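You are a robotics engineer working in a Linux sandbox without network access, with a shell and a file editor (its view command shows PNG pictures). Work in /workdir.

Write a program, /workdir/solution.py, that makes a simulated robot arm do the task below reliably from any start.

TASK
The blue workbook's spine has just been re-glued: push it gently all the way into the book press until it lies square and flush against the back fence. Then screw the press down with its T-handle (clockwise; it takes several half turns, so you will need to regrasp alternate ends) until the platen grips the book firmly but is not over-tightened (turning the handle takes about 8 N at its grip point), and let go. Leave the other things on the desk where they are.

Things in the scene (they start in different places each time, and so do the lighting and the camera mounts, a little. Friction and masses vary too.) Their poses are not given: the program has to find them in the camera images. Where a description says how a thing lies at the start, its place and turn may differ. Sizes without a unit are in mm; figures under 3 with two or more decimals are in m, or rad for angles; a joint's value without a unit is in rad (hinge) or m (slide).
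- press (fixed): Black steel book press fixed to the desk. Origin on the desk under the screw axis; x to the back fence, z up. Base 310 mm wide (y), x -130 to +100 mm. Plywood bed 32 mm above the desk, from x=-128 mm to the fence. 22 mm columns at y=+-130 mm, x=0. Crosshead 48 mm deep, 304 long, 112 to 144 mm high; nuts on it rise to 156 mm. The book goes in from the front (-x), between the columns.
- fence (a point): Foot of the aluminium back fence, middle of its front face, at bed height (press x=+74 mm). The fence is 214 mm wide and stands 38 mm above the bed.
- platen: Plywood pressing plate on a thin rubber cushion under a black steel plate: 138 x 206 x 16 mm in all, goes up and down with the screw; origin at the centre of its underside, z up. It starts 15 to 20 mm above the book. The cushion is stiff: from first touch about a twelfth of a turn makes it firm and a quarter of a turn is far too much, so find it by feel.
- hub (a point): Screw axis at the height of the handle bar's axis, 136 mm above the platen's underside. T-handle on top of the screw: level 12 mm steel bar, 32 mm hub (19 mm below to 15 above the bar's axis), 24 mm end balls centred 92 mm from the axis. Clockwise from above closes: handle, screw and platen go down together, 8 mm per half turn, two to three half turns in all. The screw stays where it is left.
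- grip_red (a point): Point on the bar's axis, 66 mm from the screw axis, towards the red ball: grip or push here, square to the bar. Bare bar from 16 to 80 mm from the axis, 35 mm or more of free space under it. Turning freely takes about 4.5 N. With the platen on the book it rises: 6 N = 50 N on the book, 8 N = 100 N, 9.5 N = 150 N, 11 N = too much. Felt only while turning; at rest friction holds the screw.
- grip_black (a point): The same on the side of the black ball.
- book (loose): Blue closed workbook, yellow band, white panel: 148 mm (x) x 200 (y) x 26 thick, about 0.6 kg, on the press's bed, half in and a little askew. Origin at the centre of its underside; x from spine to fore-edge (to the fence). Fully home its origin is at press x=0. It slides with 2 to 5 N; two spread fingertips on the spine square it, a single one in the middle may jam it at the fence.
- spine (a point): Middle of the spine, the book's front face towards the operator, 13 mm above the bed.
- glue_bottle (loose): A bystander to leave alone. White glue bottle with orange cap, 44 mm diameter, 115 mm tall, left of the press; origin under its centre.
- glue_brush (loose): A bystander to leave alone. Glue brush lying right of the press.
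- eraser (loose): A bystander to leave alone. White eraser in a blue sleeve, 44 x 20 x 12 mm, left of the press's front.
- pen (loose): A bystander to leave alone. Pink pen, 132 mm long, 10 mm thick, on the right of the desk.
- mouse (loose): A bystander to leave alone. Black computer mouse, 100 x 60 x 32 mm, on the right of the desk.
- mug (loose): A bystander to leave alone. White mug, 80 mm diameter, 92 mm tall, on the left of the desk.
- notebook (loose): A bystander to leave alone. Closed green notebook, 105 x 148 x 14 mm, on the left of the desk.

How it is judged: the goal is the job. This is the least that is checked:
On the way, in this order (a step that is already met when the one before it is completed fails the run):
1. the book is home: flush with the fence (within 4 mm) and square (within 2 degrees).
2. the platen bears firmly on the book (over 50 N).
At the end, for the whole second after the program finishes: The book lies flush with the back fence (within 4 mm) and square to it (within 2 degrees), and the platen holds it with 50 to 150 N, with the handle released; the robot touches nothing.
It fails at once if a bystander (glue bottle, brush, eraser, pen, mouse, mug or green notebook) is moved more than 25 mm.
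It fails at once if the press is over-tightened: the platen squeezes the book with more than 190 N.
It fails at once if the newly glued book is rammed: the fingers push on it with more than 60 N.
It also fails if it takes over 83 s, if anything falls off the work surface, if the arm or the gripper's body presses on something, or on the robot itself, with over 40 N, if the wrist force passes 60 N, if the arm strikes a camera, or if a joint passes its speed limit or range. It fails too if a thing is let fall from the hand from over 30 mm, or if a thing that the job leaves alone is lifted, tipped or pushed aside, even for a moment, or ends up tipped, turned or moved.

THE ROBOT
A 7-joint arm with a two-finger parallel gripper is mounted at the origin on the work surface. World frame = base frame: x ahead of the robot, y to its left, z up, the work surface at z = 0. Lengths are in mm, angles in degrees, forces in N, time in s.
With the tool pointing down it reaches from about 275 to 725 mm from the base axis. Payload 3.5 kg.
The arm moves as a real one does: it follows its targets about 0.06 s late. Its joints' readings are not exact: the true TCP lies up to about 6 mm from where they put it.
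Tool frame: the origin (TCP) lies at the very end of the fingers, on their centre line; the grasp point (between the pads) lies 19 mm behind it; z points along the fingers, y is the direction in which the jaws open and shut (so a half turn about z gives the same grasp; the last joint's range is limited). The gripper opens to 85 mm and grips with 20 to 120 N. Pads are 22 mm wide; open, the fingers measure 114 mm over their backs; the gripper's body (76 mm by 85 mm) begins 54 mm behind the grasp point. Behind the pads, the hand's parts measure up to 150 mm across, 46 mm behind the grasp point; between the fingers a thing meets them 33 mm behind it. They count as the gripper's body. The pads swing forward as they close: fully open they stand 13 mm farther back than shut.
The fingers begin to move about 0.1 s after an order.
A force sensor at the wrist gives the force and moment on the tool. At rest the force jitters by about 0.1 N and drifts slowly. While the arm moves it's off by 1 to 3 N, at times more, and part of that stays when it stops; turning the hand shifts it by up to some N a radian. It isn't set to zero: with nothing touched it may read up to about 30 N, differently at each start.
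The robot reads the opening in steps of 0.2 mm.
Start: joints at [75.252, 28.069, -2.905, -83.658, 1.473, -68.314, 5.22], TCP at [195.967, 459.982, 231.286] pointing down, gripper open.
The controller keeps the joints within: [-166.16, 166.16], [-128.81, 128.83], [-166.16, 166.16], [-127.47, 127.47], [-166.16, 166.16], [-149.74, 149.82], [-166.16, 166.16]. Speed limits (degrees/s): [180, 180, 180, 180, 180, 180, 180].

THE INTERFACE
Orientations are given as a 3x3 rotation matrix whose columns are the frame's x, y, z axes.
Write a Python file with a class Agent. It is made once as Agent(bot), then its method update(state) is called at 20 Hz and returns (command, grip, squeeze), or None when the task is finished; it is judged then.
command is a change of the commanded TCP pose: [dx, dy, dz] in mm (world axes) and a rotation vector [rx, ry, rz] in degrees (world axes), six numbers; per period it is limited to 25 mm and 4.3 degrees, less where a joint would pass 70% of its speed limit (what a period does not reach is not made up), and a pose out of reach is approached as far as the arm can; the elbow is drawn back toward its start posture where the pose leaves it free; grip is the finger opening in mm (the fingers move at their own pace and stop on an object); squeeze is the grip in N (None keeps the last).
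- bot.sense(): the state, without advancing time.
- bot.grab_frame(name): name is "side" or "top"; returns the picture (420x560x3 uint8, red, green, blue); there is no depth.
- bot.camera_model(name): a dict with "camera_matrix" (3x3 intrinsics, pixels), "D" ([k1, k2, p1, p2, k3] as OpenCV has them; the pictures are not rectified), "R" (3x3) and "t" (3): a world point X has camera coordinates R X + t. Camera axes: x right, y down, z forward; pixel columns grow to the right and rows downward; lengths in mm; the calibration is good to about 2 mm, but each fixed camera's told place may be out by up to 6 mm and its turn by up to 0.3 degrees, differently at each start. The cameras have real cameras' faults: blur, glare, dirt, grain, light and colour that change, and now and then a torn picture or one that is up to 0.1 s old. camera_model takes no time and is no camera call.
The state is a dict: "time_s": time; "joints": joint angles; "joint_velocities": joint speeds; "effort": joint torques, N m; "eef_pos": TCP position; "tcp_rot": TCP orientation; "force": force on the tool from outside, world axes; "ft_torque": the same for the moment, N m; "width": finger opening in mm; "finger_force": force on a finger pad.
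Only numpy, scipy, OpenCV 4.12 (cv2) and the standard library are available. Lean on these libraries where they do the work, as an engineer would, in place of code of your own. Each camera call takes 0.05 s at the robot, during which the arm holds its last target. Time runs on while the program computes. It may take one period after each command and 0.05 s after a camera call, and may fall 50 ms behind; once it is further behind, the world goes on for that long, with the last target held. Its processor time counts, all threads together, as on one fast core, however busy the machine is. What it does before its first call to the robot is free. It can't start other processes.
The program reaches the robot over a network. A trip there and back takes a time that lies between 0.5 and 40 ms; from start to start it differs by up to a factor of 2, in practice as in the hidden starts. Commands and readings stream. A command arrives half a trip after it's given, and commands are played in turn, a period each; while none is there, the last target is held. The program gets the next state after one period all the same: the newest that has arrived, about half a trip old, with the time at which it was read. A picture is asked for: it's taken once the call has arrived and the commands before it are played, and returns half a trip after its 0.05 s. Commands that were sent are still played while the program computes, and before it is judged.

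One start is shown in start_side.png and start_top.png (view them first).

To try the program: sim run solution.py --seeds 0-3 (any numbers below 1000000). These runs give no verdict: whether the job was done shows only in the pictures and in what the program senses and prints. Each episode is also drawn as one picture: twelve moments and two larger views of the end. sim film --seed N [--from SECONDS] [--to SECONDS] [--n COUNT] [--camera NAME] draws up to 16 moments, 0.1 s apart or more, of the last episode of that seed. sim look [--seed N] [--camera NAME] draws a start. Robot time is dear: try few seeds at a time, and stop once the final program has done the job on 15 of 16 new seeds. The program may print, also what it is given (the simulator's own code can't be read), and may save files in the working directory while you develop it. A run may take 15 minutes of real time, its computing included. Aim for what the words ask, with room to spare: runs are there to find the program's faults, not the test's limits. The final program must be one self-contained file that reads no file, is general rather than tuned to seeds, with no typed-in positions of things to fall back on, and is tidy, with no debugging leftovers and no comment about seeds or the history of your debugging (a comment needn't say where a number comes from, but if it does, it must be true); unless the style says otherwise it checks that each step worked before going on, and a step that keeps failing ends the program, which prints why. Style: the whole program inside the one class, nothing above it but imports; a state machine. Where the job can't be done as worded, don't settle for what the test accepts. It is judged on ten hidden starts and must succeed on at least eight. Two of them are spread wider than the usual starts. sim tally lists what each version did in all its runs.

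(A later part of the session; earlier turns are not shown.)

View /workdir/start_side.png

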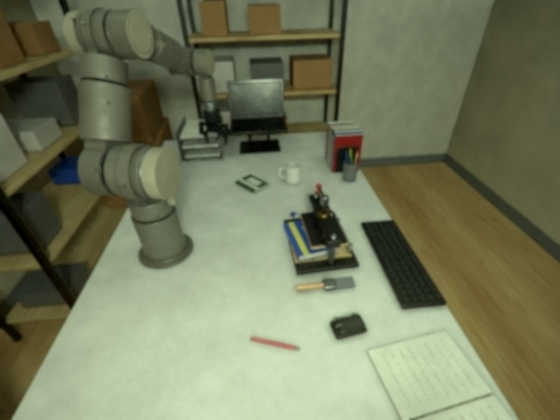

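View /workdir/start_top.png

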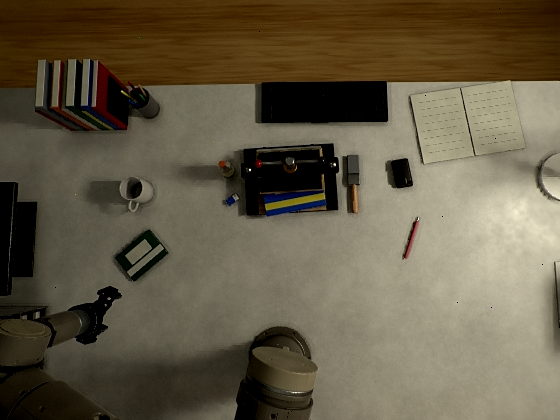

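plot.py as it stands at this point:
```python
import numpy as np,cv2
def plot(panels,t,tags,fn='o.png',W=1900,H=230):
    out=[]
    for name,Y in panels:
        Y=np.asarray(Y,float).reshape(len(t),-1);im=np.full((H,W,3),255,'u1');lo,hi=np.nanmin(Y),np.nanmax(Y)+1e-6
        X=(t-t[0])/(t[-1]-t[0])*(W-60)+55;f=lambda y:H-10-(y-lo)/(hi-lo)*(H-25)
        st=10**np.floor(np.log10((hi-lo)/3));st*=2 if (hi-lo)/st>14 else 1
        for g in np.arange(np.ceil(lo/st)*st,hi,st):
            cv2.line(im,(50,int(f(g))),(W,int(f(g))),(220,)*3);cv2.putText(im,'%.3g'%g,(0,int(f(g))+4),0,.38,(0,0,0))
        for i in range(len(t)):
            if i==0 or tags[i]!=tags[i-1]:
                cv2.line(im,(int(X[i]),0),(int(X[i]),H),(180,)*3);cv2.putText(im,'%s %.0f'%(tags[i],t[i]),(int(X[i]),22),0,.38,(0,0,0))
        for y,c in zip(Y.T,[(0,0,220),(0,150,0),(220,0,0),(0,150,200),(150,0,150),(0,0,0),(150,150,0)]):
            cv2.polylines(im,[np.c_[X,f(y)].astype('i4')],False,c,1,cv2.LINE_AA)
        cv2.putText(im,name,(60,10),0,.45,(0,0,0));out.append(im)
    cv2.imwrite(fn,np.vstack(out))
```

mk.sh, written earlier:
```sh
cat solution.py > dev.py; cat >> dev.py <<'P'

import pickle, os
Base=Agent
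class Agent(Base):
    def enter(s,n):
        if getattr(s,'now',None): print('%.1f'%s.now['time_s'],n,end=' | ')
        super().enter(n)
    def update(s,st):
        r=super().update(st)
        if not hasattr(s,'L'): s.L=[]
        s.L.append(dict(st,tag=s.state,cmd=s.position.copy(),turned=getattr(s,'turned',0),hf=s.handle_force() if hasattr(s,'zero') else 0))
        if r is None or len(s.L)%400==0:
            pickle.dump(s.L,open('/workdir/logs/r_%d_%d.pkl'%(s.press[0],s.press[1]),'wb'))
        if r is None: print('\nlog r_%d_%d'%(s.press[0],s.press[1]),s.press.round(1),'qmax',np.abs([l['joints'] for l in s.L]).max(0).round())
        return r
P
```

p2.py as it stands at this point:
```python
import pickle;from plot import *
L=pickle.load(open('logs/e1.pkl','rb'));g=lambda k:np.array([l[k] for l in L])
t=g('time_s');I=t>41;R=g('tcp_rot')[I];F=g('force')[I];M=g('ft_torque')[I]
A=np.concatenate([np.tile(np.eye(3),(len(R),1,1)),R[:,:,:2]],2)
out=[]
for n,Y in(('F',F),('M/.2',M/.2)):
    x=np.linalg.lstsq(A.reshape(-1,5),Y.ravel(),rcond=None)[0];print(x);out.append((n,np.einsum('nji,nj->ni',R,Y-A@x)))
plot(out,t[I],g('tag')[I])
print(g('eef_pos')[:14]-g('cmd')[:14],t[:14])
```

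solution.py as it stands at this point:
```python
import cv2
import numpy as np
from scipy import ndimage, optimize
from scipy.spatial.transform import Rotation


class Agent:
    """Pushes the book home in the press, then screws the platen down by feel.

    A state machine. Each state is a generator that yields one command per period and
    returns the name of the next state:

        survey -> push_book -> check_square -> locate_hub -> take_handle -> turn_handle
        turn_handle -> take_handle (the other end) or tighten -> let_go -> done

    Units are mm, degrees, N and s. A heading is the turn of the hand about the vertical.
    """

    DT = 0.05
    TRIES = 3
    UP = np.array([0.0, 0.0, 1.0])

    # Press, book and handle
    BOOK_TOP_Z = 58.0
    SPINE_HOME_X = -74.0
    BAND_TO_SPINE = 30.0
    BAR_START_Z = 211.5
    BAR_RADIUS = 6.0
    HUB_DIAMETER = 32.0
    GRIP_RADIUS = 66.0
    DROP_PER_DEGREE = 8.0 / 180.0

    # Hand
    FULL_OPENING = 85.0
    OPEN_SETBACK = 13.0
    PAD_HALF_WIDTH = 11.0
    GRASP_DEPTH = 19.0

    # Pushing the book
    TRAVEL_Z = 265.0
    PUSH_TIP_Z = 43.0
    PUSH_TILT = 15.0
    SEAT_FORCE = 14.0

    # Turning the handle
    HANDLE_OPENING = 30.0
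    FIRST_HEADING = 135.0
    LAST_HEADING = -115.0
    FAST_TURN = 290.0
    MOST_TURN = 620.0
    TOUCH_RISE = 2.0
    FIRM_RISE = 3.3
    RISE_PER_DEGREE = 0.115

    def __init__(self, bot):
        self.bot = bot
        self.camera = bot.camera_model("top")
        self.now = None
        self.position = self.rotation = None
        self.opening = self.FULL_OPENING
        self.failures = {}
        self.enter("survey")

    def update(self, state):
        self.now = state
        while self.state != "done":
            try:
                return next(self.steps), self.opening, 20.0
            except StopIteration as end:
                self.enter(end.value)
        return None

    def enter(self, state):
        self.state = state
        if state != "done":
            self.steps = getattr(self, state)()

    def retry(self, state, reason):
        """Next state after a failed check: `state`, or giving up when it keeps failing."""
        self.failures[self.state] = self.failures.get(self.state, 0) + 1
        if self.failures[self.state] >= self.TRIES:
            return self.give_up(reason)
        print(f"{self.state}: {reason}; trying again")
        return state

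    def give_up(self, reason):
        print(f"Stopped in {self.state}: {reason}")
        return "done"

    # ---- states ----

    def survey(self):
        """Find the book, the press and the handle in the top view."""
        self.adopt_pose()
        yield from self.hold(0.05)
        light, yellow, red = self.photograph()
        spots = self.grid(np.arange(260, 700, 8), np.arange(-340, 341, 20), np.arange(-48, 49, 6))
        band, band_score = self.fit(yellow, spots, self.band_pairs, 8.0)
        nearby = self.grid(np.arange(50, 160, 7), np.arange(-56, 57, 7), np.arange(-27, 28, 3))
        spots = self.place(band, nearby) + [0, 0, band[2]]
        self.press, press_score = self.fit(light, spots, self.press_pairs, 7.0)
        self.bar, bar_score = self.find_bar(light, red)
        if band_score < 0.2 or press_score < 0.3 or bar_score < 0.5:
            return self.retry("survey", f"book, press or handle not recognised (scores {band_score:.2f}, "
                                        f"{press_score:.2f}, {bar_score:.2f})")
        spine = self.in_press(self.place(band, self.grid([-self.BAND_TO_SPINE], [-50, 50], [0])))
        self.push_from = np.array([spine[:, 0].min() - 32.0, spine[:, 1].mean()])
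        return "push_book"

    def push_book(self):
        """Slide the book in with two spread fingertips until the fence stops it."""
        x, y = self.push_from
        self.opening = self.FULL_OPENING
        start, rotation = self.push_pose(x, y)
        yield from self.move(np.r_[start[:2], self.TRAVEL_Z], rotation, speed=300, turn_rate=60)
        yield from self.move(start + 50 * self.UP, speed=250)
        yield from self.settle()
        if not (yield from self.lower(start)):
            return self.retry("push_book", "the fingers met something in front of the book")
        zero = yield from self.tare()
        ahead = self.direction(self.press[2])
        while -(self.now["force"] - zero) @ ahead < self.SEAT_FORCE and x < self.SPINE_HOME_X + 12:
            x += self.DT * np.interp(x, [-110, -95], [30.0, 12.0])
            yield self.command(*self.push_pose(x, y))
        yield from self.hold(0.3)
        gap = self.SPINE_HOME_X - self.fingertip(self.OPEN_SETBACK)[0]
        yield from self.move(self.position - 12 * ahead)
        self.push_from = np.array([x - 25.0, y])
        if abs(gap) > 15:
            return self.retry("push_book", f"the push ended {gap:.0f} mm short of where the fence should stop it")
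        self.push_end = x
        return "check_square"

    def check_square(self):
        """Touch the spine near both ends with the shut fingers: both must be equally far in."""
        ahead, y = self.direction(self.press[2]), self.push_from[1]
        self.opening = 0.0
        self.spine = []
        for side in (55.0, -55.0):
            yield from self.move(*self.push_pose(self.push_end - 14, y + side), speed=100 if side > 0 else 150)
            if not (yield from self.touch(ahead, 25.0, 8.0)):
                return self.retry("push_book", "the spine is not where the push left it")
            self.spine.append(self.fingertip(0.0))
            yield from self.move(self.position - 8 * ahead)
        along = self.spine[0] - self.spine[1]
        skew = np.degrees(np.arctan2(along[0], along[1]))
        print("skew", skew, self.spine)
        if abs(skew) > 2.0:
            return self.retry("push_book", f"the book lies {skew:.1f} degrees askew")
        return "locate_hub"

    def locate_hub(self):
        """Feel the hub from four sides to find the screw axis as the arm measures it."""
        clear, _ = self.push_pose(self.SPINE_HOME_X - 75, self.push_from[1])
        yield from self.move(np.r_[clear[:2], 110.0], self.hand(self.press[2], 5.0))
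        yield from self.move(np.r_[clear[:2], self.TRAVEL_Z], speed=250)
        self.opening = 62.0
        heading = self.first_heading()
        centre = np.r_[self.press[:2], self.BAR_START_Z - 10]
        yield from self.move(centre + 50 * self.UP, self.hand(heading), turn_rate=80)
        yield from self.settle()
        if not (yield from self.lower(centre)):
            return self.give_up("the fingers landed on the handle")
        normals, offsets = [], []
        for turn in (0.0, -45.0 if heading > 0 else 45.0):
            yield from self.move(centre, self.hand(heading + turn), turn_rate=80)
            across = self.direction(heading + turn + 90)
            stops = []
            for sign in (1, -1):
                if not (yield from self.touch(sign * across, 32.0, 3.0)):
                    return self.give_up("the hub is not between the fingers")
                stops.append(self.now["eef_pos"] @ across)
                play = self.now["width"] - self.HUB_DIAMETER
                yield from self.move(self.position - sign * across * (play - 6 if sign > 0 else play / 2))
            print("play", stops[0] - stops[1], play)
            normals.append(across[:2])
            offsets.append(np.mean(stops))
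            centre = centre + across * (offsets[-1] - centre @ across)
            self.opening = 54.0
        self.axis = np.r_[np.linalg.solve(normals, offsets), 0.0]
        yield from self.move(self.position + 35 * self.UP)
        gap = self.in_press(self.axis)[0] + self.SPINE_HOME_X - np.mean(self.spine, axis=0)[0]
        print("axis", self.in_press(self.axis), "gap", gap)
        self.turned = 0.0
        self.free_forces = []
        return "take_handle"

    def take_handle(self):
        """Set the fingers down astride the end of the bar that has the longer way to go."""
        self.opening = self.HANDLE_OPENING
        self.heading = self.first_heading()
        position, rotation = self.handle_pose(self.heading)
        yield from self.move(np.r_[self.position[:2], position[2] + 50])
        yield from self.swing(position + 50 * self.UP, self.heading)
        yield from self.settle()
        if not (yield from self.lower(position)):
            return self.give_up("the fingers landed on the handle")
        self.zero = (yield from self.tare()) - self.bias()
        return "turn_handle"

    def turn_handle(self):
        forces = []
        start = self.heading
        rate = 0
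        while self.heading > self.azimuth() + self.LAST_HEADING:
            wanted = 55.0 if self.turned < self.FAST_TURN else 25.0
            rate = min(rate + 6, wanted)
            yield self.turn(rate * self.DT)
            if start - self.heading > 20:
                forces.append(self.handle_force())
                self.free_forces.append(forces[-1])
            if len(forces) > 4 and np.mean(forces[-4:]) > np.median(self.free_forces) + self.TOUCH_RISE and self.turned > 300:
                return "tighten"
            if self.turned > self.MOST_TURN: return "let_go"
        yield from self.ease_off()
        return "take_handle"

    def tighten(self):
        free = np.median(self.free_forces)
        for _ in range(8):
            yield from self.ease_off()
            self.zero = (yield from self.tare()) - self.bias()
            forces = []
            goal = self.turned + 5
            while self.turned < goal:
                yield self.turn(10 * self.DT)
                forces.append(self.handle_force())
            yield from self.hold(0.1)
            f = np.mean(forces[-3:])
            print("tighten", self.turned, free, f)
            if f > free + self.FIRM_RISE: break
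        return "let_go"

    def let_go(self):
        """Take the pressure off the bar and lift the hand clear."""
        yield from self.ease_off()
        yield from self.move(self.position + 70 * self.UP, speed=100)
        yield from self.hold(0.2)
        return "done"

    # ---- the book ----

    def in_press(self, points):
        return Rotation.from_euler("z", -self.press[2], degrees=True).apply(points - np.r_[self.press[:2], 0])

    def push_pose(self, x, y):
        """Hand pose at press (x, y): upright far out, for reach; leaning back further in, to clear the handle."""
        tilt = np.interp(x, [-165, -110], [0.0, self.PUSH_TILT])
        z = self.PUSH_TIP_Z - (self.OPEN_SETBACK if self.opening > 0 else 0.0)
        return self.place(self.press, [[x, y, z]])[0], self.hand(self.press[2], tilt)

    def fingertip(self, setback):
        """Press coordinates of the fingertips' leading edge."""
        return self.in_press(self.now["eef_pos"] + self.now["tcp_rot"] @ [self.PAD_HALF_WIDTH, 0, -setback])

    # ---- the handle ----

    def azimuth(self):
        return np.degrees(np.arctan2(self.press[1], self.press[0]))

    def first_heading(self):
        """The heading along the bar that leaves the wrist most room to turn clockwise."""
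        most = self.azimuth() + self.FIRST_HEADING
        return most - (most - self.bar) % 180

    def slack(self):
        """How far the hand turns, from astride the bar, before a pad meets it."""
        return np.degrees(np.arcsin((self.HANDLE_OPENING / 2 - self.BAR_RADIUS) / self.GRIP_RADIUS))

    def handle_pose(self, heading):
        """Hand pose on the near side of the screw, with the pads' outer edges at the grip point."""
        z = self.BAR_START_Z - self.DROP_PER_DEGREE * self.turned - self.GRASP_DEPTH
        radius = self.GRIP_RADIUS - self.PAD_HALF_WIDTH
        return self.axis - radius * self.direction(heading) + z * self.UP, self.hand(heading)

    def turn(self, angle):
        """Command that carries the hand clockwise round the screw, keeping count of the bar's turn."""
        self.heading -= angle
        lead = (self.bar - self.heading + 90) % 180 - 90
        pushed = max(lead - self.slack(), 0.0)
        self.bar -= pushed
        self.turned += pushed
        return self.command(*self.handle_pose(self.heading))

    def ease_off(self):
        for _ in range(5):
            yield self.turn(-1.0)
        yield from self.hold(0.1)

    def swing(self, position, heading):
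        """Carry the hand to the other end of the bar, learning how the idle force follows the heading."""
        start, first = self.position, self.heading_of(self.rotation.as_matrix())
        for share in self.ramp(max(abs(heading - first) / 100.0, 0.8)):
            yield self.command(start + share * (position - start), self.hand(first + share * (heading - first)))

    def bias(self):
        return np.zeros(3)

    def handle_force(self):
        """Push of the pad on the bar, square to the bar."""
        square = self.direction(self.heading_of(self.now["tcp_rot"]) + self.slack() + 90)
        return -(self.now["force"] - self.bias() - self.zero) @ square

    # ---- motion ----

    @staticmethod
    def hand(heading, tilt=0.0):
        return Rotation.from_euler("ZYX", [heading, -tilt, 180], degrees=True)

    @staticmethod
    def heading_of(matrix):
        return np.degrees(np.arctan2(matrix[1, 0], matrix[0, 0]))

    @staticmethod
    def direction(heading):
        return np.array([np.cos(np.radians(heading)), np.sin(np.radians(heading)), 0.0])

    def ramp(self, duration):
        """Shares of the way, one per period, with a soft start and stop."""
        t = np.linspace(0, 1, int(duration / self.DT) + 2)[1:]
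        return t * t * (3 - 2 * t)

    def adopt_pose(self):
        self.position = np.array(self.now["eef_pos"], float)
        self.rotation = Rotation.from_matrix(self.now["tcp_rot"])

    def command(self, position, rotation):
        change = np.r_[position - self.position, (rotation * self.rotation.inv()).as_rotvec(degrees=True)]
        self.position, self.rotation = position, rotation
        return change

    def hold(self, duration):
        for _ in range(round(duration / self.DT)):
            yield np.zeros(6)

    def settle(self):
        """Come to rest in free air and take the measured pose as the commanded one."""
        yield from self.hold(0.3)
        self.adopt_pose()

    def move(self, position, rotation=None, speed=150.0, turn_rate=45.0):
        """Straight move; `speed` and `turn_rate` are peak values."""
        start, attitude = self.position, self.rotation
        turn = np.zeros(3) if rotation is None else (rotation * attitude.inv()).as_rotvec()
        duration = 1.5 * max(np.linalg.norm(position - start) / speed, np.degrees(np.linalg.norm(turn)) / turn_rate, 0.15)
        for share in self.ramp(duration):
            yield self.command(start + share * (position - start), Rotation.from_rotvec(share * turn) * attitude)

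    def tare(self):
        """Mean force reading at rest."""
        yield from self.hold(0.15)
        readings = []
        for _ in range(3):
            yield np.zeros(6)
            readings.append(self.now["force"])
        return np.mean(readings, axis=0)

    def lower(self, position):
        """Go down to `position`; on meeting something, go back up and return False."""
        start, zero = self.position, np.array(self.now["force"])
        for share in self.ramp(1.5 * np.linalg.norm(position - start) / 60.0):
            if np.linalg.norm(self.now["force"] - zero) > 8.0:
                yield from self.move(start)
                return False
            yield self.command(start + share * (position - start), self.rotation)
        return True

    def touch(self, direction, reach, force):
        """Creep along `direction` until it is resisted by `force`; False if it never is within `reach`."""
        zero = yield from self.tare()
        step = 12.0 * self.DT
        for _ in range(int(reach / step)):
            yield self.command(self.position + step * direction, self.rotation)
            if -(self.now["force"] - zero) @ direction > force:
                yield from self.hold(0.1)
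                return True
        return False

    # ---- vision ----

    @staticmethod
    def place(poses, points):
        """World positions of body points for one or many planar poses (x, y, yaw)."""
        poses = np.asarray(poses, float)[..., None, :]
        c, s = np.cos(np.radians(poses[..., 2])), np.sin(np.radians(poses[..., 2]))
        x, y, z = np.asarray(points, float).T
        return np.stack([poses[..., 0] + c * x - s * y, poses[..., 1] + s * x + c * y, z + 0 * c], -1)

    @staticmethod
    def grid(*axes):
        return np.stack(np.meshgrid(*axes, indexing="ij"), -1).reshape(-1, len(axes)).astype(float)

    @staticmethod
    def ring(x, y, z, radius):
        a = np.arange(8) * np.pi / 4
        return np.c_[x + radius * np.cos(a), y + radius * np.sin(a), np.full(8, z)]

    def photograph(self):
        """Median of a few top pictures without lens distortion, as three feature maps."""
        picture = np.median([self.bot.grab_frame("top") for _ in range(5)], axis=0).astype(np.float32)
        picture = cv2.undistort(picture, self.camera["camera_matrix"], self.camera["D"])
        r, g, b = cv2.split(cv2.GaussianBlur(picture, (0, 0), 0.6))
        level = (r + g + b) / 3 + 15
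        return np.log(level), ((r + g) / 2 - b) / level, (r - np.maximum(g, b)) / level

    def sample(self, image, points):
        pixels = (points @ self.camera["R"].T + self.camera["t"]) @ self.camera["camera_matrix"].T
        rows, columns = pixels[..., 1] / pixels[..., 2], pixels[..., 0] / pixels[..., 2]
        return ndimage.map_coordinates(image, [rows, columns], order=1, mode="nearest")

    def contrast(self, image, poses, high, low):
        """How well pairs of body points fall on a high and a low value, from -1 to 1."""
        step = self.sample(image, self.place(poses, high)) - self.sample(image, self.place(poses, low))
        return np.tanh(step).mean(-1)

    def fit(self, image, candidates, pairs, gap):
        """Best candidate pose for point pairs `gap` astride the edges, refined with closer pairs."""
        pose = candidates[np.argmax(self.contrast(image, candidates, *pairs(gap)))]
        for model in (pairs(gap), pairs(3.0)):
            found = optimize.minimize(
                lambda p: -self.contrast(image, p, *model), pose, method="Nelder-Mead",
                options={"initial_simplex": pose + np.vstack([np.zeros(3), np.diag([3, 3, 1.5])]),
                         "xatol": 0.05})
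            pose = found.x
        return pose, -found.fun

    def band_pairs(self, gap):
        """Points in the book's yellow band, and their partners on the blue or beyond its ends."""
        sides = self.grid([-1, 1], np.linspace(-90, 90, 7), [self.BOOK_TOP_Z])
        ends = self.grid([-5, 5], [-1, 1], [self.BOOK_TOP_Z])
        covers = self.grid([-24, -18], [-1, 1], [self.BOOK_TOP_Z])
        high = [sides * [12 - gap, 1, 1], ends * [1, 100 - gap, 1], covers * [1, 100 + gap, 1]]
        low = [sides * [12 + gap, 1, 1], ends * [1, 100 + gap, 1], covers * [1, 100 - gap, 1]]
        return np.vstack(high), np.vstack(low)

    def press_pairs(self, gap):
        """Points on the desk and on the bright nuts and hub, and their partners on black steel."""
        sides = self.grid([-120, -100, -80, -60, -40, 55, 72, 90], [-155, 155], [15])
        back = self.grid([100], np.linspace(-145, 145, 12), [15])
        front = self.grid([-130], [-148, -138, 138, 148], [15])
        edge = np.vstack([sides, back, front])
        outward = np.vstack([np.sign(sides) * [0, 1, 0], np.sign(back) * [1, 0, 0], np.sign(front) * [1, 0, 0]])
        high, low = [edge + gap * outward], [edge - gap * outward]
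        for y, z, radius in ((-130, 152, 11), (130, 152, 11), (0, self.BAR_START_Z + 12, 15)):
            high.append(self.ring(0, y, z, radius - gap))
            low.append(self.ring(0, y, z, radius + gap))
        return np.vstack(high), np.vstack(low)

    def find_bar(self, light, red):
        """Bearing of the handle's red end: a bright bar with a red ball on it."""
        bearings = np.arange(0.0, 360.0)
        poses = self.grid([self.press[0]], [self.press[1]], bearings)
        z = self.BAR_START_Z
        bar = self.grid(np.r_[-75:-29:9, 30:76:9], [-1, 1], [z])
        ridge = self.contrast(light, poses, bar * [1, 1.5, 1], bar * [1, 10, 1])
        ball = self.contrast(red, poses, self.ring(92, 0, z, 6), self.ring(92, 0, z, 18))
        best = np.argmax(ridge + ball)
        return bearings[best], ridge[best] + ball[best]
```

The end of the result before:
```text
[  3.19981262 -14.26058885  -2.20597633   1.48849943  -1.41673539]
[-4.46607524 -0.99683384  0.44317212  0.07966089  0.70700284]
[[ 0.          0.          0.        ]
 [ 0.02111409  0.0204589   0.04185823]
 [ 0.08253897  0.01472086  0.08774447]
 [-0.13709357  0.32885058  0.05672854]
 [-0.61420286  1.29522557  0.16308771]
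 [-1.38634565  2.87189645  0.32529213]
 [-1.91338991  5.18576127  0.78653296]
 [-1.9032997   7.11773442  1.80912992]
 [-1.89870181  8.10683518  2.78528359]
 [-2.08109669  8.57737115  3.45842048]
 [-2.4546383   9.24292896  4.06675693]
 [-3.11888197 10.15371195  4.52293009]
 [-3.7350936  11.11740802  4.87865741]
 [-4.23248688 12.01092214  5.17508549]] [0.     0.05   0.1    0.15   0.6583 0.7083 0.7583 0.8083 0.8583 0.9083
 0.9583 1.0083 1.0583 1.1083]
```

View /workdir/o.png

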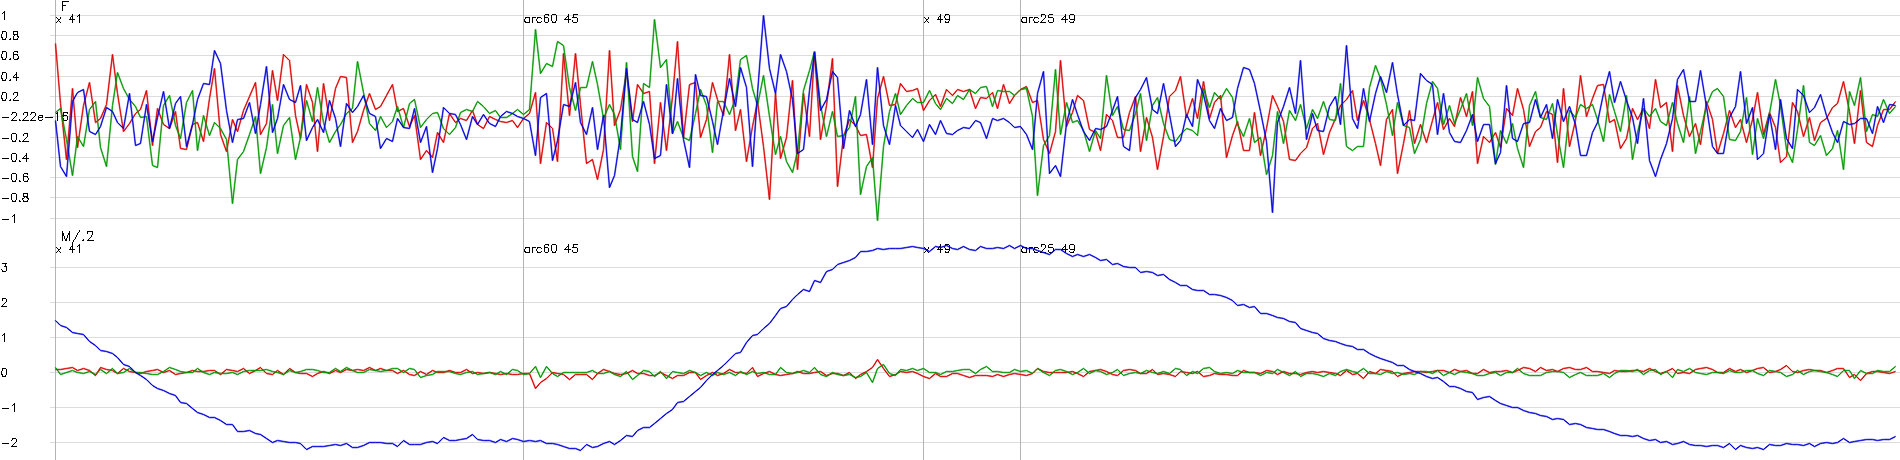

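```bash
cd /workdir; python - <<'E'
s=open('solution.py').read()
a=s.index('    def swing(');b=s.index('    def handle_force')
s=s[:a]+'''    def swing(self, position, heading):
        """Carry the upright hand through free air, learning how the idle force follows its heading."""
        start, first = self.position, self.heading_of(self.rotation.as_matrix())
        duration = max(abs(heading - first) / 75.0, np.linalg.norm(position - start) / 130.0, 0.5)
        axes, forces = [], []
        for share in self.ramp(duration):
            yield self.command(start + share * (position - start), self.hand(first + share * (heading - first)))
            axes.append(self.now["tcp_rot"][:2, :2])
            forces.append(self.now["force"][:2])
        self.idle_axes.extend(np.vstack(axes - np.mean(axes, axis=0)))
        self.idle_forces.extend(np.ravel(forces - np.mean(forces, axis=0)))
        self.hand_bias = np.linalg.lstsq(self.idle_axes, self.idle_forces, rcond=None)[0]

    def bias(self):
        """The part of the idle force reading that turns with the hand."""
        return self.now["tcp_rot"][:, :2] @ self.hand_bias

'''+s[b:]
s=s.replace("self.hand(self.press[2], 5.0))","self.hand(self.press[2]))")
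s=s.replace("yield from self.move(centre + 50 * self.UP, self.hand(heading), turn_rate=80)","yield from self.swing(centre + 50 * self.UP, heading)")
s=s.replace("        self.failures = {}\n","        self.failures = {}\n        self.idle_axes, self.idle_forces = [], []\n")
open('solution.py','w').write(s)
E
sh mk.sh; sim run dev.py --seeds 3-3
cat > p3.py <<'E'
import pickle,sys;from plot import *
L=pickle.load(open('logs/%s.pkl'%sys.argv[1],'rb'));t0=float(sys.argv[2]) if len(sys.argv)>2 else 0
L=[l for l in L if l['time_s']>=t0];g=lambda k:np.array([l[k] for l in L])
t=g('time_s');R=g('tcp_rot');F=g('force');M=g('ft_torque');tag=g('tag')
I=(tag=='take_handle')
A=np.concatenate([np.tile(np.eye(3),(len(R),1,1)),R[:,:,:2]],2)
out=[]
for n,Y in(('F',F),('M/.2',M/.2)):
    if I.any():x=np.linalg.lstsq(A[I][:,:2].reshape(-1,5),Y[I][:,:2].ravel(),rcond=None)[0];x[2]=Y[I][:,2].mean()
    else:x=np.r_[Y[0],0,0]
    out.append((n,np.einsum('nji,nj->ni',R,Y-A@x)))
plot(out+[('hf',g('hf')),('turned',g('turned')),('q',g('joints'))],t,tag)
E
```

```text
seed 3: ran (53.93 s, 0.17 s of it while the program computed)
  peaks (forces smoothed over 0.04 s; joint_speed as a share of its limit): {'wrist_N': 25.19, 'joint_speed': 0.49}
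  printed:
    0.1 push_book | 11.9 check_square | skew -0.5585794315173565 [array([-70.09899292,  49.17513114,  44.95427032]), array([-69.02968036, -60.50516187,  44.91091642])]
    16.8 locate_hub | play 30.01115657457126 30.046000000000006
    play 16.88975508760757 21.945999999999998
    axis [2.8616509  2.74337293 0.        ] gap -1.574012456633497
    29.2 take_handle | 31.9 turn_handle | 36.9 take_handle | 41.8 turn_handle | 48.4 take_handle | Stopped in take_handle: the fingers landed on the handle
    52.6 done | 
    log r_629_-17 [629.  -18.    2.2] qmax [ 75.  56.  25. 107.  15.  89. 140.]
seed 3 drawn, picture: /workdir/pics/film_14_3.png
1 run
```

```bash
cd /workdir; python p3.py r_629_-17 16; sim film --seed 3 --from 46 --to 53 --n 12
```

View /workdir/o.png

View /workdir/pics/film_14_3.png

```text
picture: /workdir/pics/part_0_3.png
```

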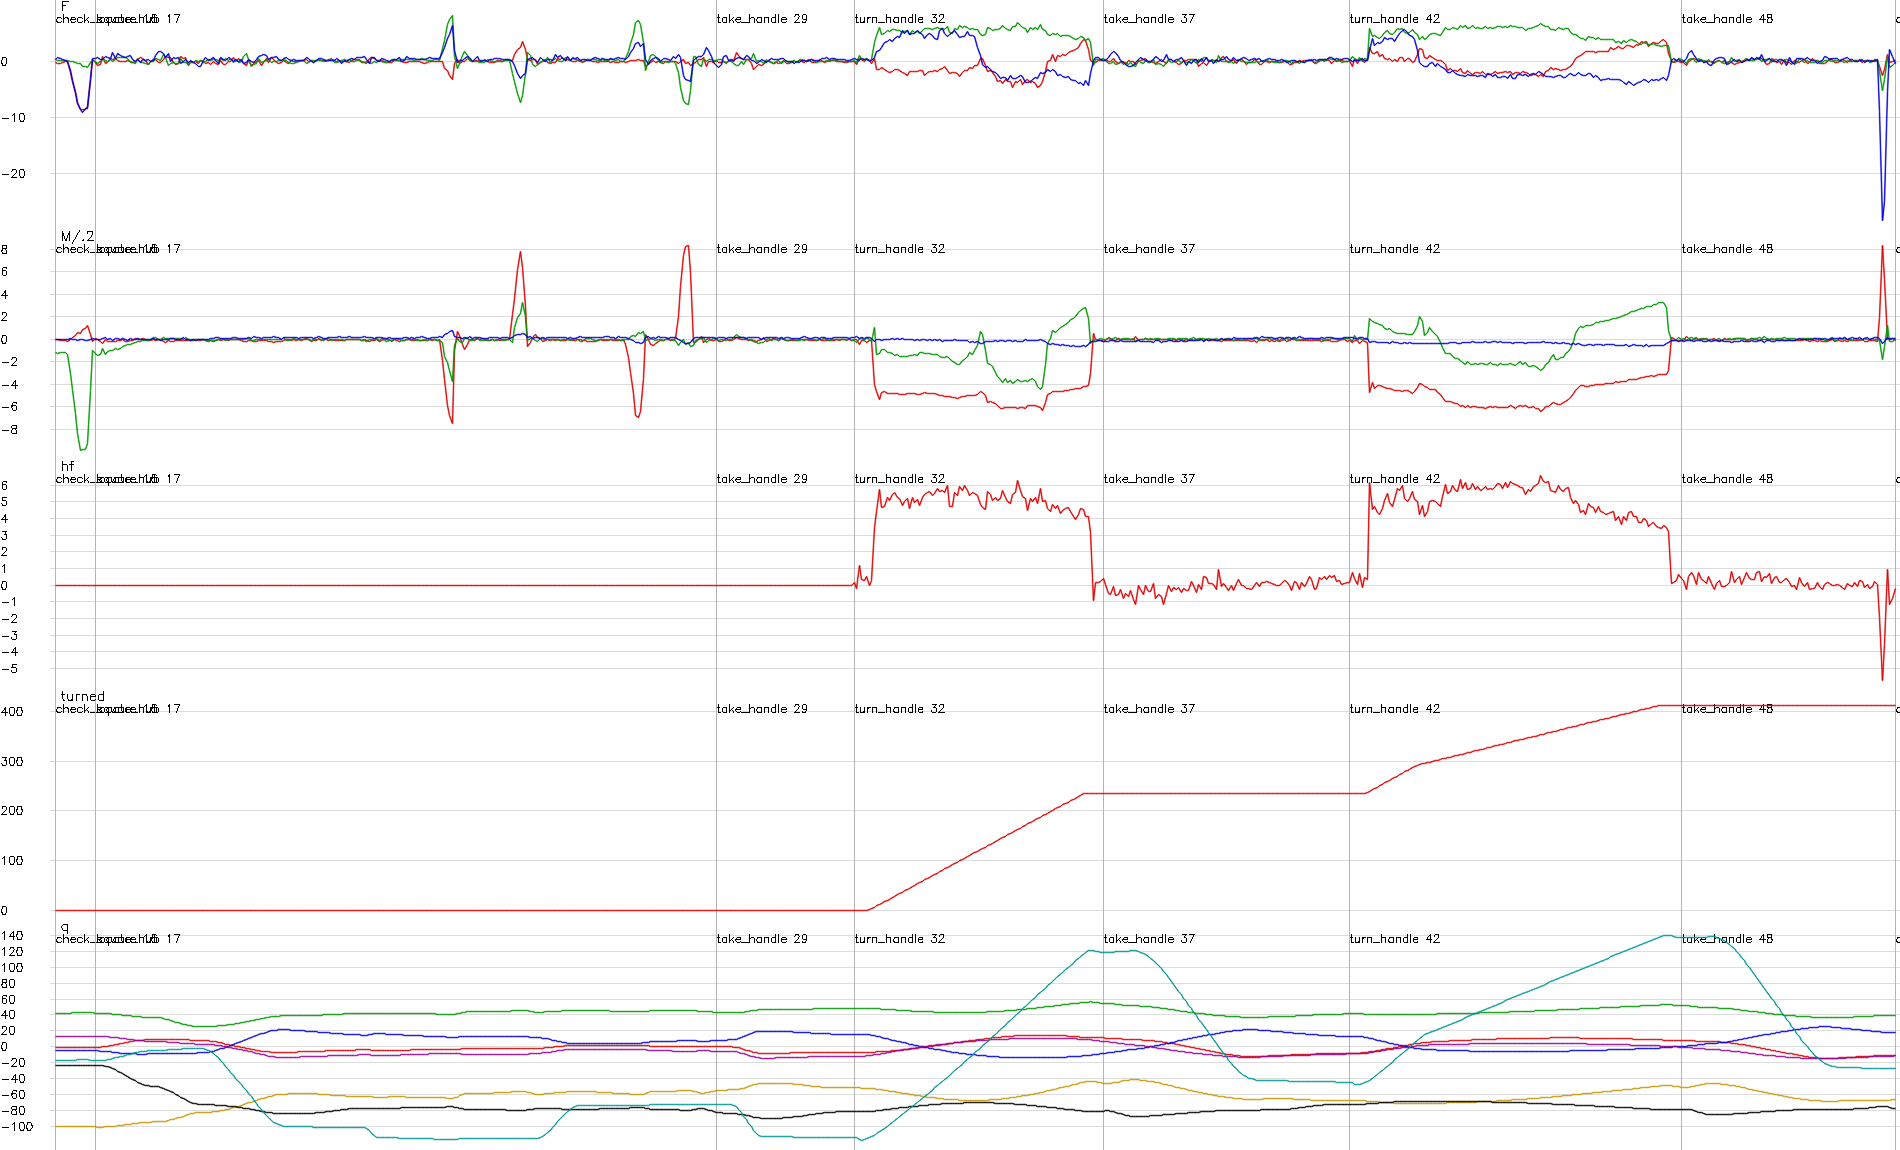

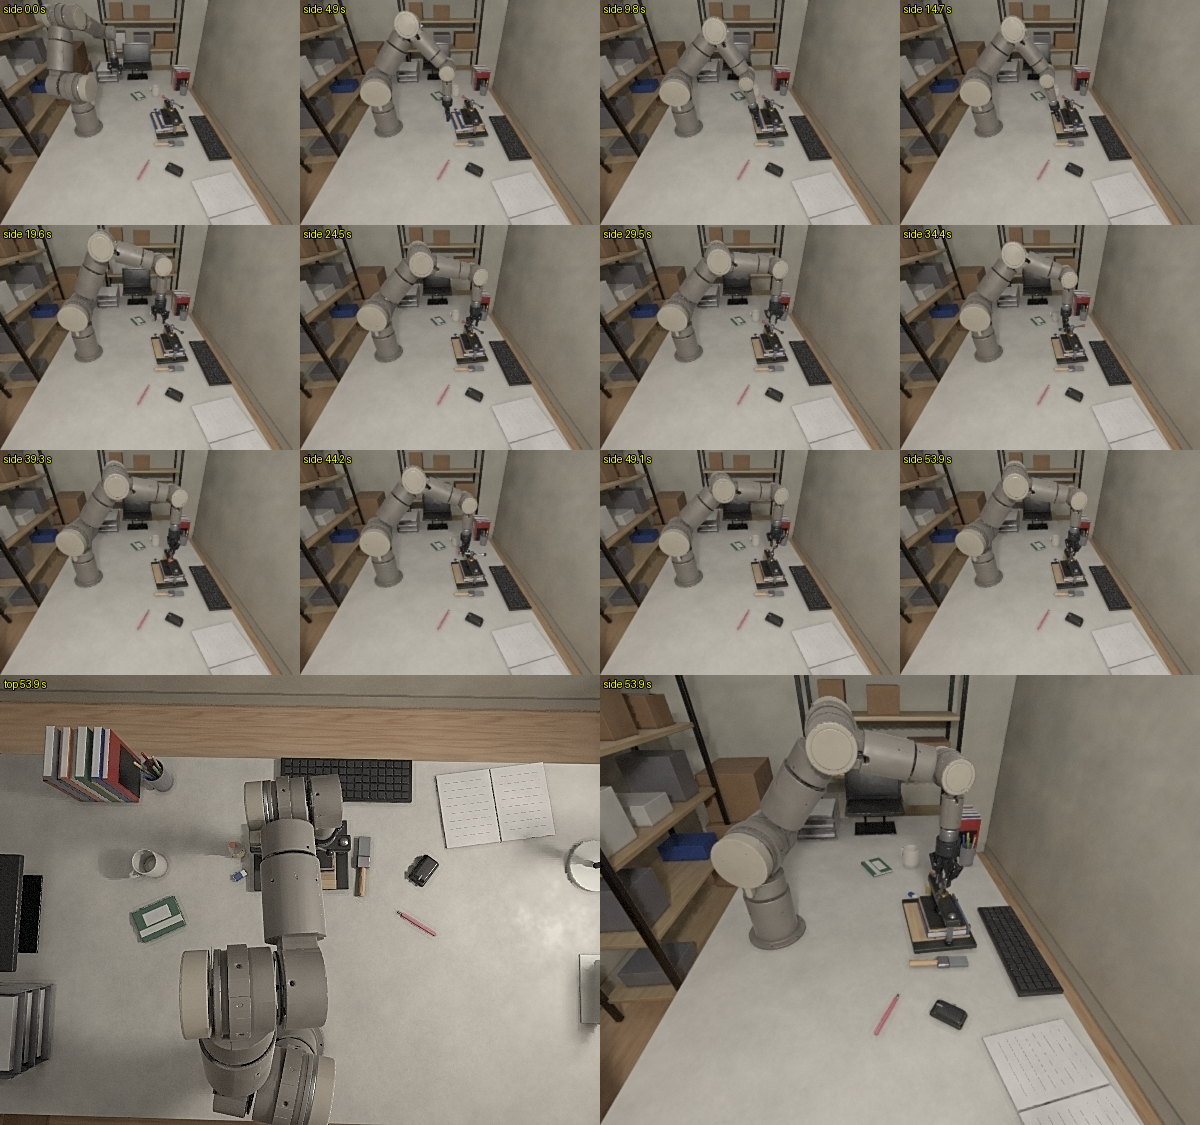

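```bash
cd /workdir; python - <<'E'
s=open('solution.py').read()
a=s.index('    def locate_hub(');b=s.index('    def take_handle')
s=s[:a]+'''    def locate_hub(self):
        """Feel the hub from three sides to find the screw axis as the arm measures it."""
        clear, _ = self.push_pose(self.SPINE_HOME_X - 75, self.push_from[1])
        yield from self.move(np.r_[clear[:2], 110.0], self.hand(self.press[2]))
        yield from self.move(np.r_[clear[:2], self.TRAVEL_Z], speed=250)
        self.opening = 62.0
        self.heading = self.first_heading()
        along, across = self.direction(self.heading), self.direction(self.heading + 90)
        centre = np.r_[self.press[:2], self.BAR_START_Z - 14]
        yield from self.swing(centre + 50 * self.UP, self.heading)
        if not (yield from self.lower(centre, self.hand(self.heading))):
            return self.give_up("the fingers landed on the handle")
        stops = []
        for side in (across, -across):
            if not (yield from self.touch(side, 32.0, 3.0)):
                return self.give_up("the hub is not between the fingers")
            stops.append(self.now["eef_pos"] @ across)
            play = self.now["width"] - self.HUB_DIAMETER
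            yield from self.move(self.position - side * (play - 6 if len(stops) == 1 else play / 2))
        print("play", stops[0] - stops[1], play)
        centre += across * (np.mean(stops) - centre @ across)
        yield from self.move(centre - 43 * along)
        self.opening = 20.0
        yield from self.hold(0.6)
        if not (yield from self.touch(along, 35.0, 3.0)):
            return self.give_up("the fingers found no hub at the root of the bar")
        standoff = self.PAD_HALF_WIDTH + np.sqrt(self.HUB_DIAMETER ** 2 - self.now["width"] ** 2) / 2
        self.axis = across * np.mean(stops) + along * (self.now["eef_pos"] @ along + standoff)
        gap = self.in_press(self.axis)[0] + self.SPINE_HOME_X - np.mean(self.spine, axis=0)[0]
        print("axis", self.in_press(self.axis), "gap", gap, self.now["width"])
        self.turned = 0.0
        self.free_forces = []
        self.opening = self.HANDLE_OPENING
        yield from self.move(*self.handle_pose(self.heading))
        return "turn_handle"

'''+s[b:]
s=s.replace('''        yield from self.settle()
        if not (yield from self.lower(position)):
            return self.give_up("the fingers landed on the handle")
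        self.zero = (yield from self.tare()) - self.bias()
''','''        if not (yield from self.lower(position, rotation)):
            return self.give_up("the fingers landed on the handle")
''')
s=s.replace('''        forces = []
        start = self.heading
''','''        self.zero = (yield from self.tare()) - self.bias()
        forces = []
        start = self.heading
''')
s=s.replace('''        yield from self.settle()
        if not (yield from self.lower(start)):''','''        if not (yield from self.lower(start, rotation)):''')
a=s.index('    def settle(');b=s.index('    def move(')
s=s[:a]+s[b:]
a=s.index('    def lower(');b=s.index('    def touch(')
s=s[:a]+'''    def lower(self, position, rotation):
        """Settle above a pose and go down to it; on meeting something, go back up and return False."""
        zero = yield from self.tare()
        self.adopt_pose()
        start = np.r_[position[:2], self.position[2]]
        yield from self.move(start, rotation)
        for share in self.ramp(1.5 * np.linalg.norm(position - start) / 60.0):
            if np.linalg.norm(self.now["force"] - zero) > 8.0:
                yield from self.move(start)
                return False
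            yield self.command(start + share * (position - start), rotation)
        return True

'''+s[b:]
s=s.replace("abs(heading - first) / 75.0","abs(heading - first) / 55.0")
open('solution.py','w').write(s)
E
sh mk.sh; sim run dev.py --seeds 3-3; python p3.py r_629_-17 16
```

View /workdir/o.png

```text
seed 3: ran (62.13 s, 0.17 s of it while the program computed)
  peaks (forces smoothed over 0.04 s; joint_speed as a share of its limit): {'wrist_N': 19.57, 'joint_speed': 0.45}
  printed:
    0.1 push_book | 12.2 check_square | skew -0.5598835575432006 [array([-70.10406931,  49.17025595,  44.9477386 ]), array([-69.03224027, -60.51205992,  44.91198298])]
    17.1 locate_hub | play 29.95635983248974 30.046000000000006
    axis [1.53148065 4.89917591 0.        ] gap -2.9003645609619184 19.926
    30.2 turn_handle | 35.4 take_handle | 41.2 turn_handle | 48.1 take_handle | 53.8 turn_handle | 55.7 tighten | tighten 449.4875607107475 4.381708019185245 7.005588718121053
    tighten 454.4875607107475 4.381708019185245 8.14188581520685
    59.2 let_go | 60.8 done | 
    log r_629_-17 [629.  -18.    2.2] qmax [ 75.  56.  26. 107.  16.  87. 124.]
seed 3 drawn, picture: /workdir/pics/film_15_3.png
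1 run
```

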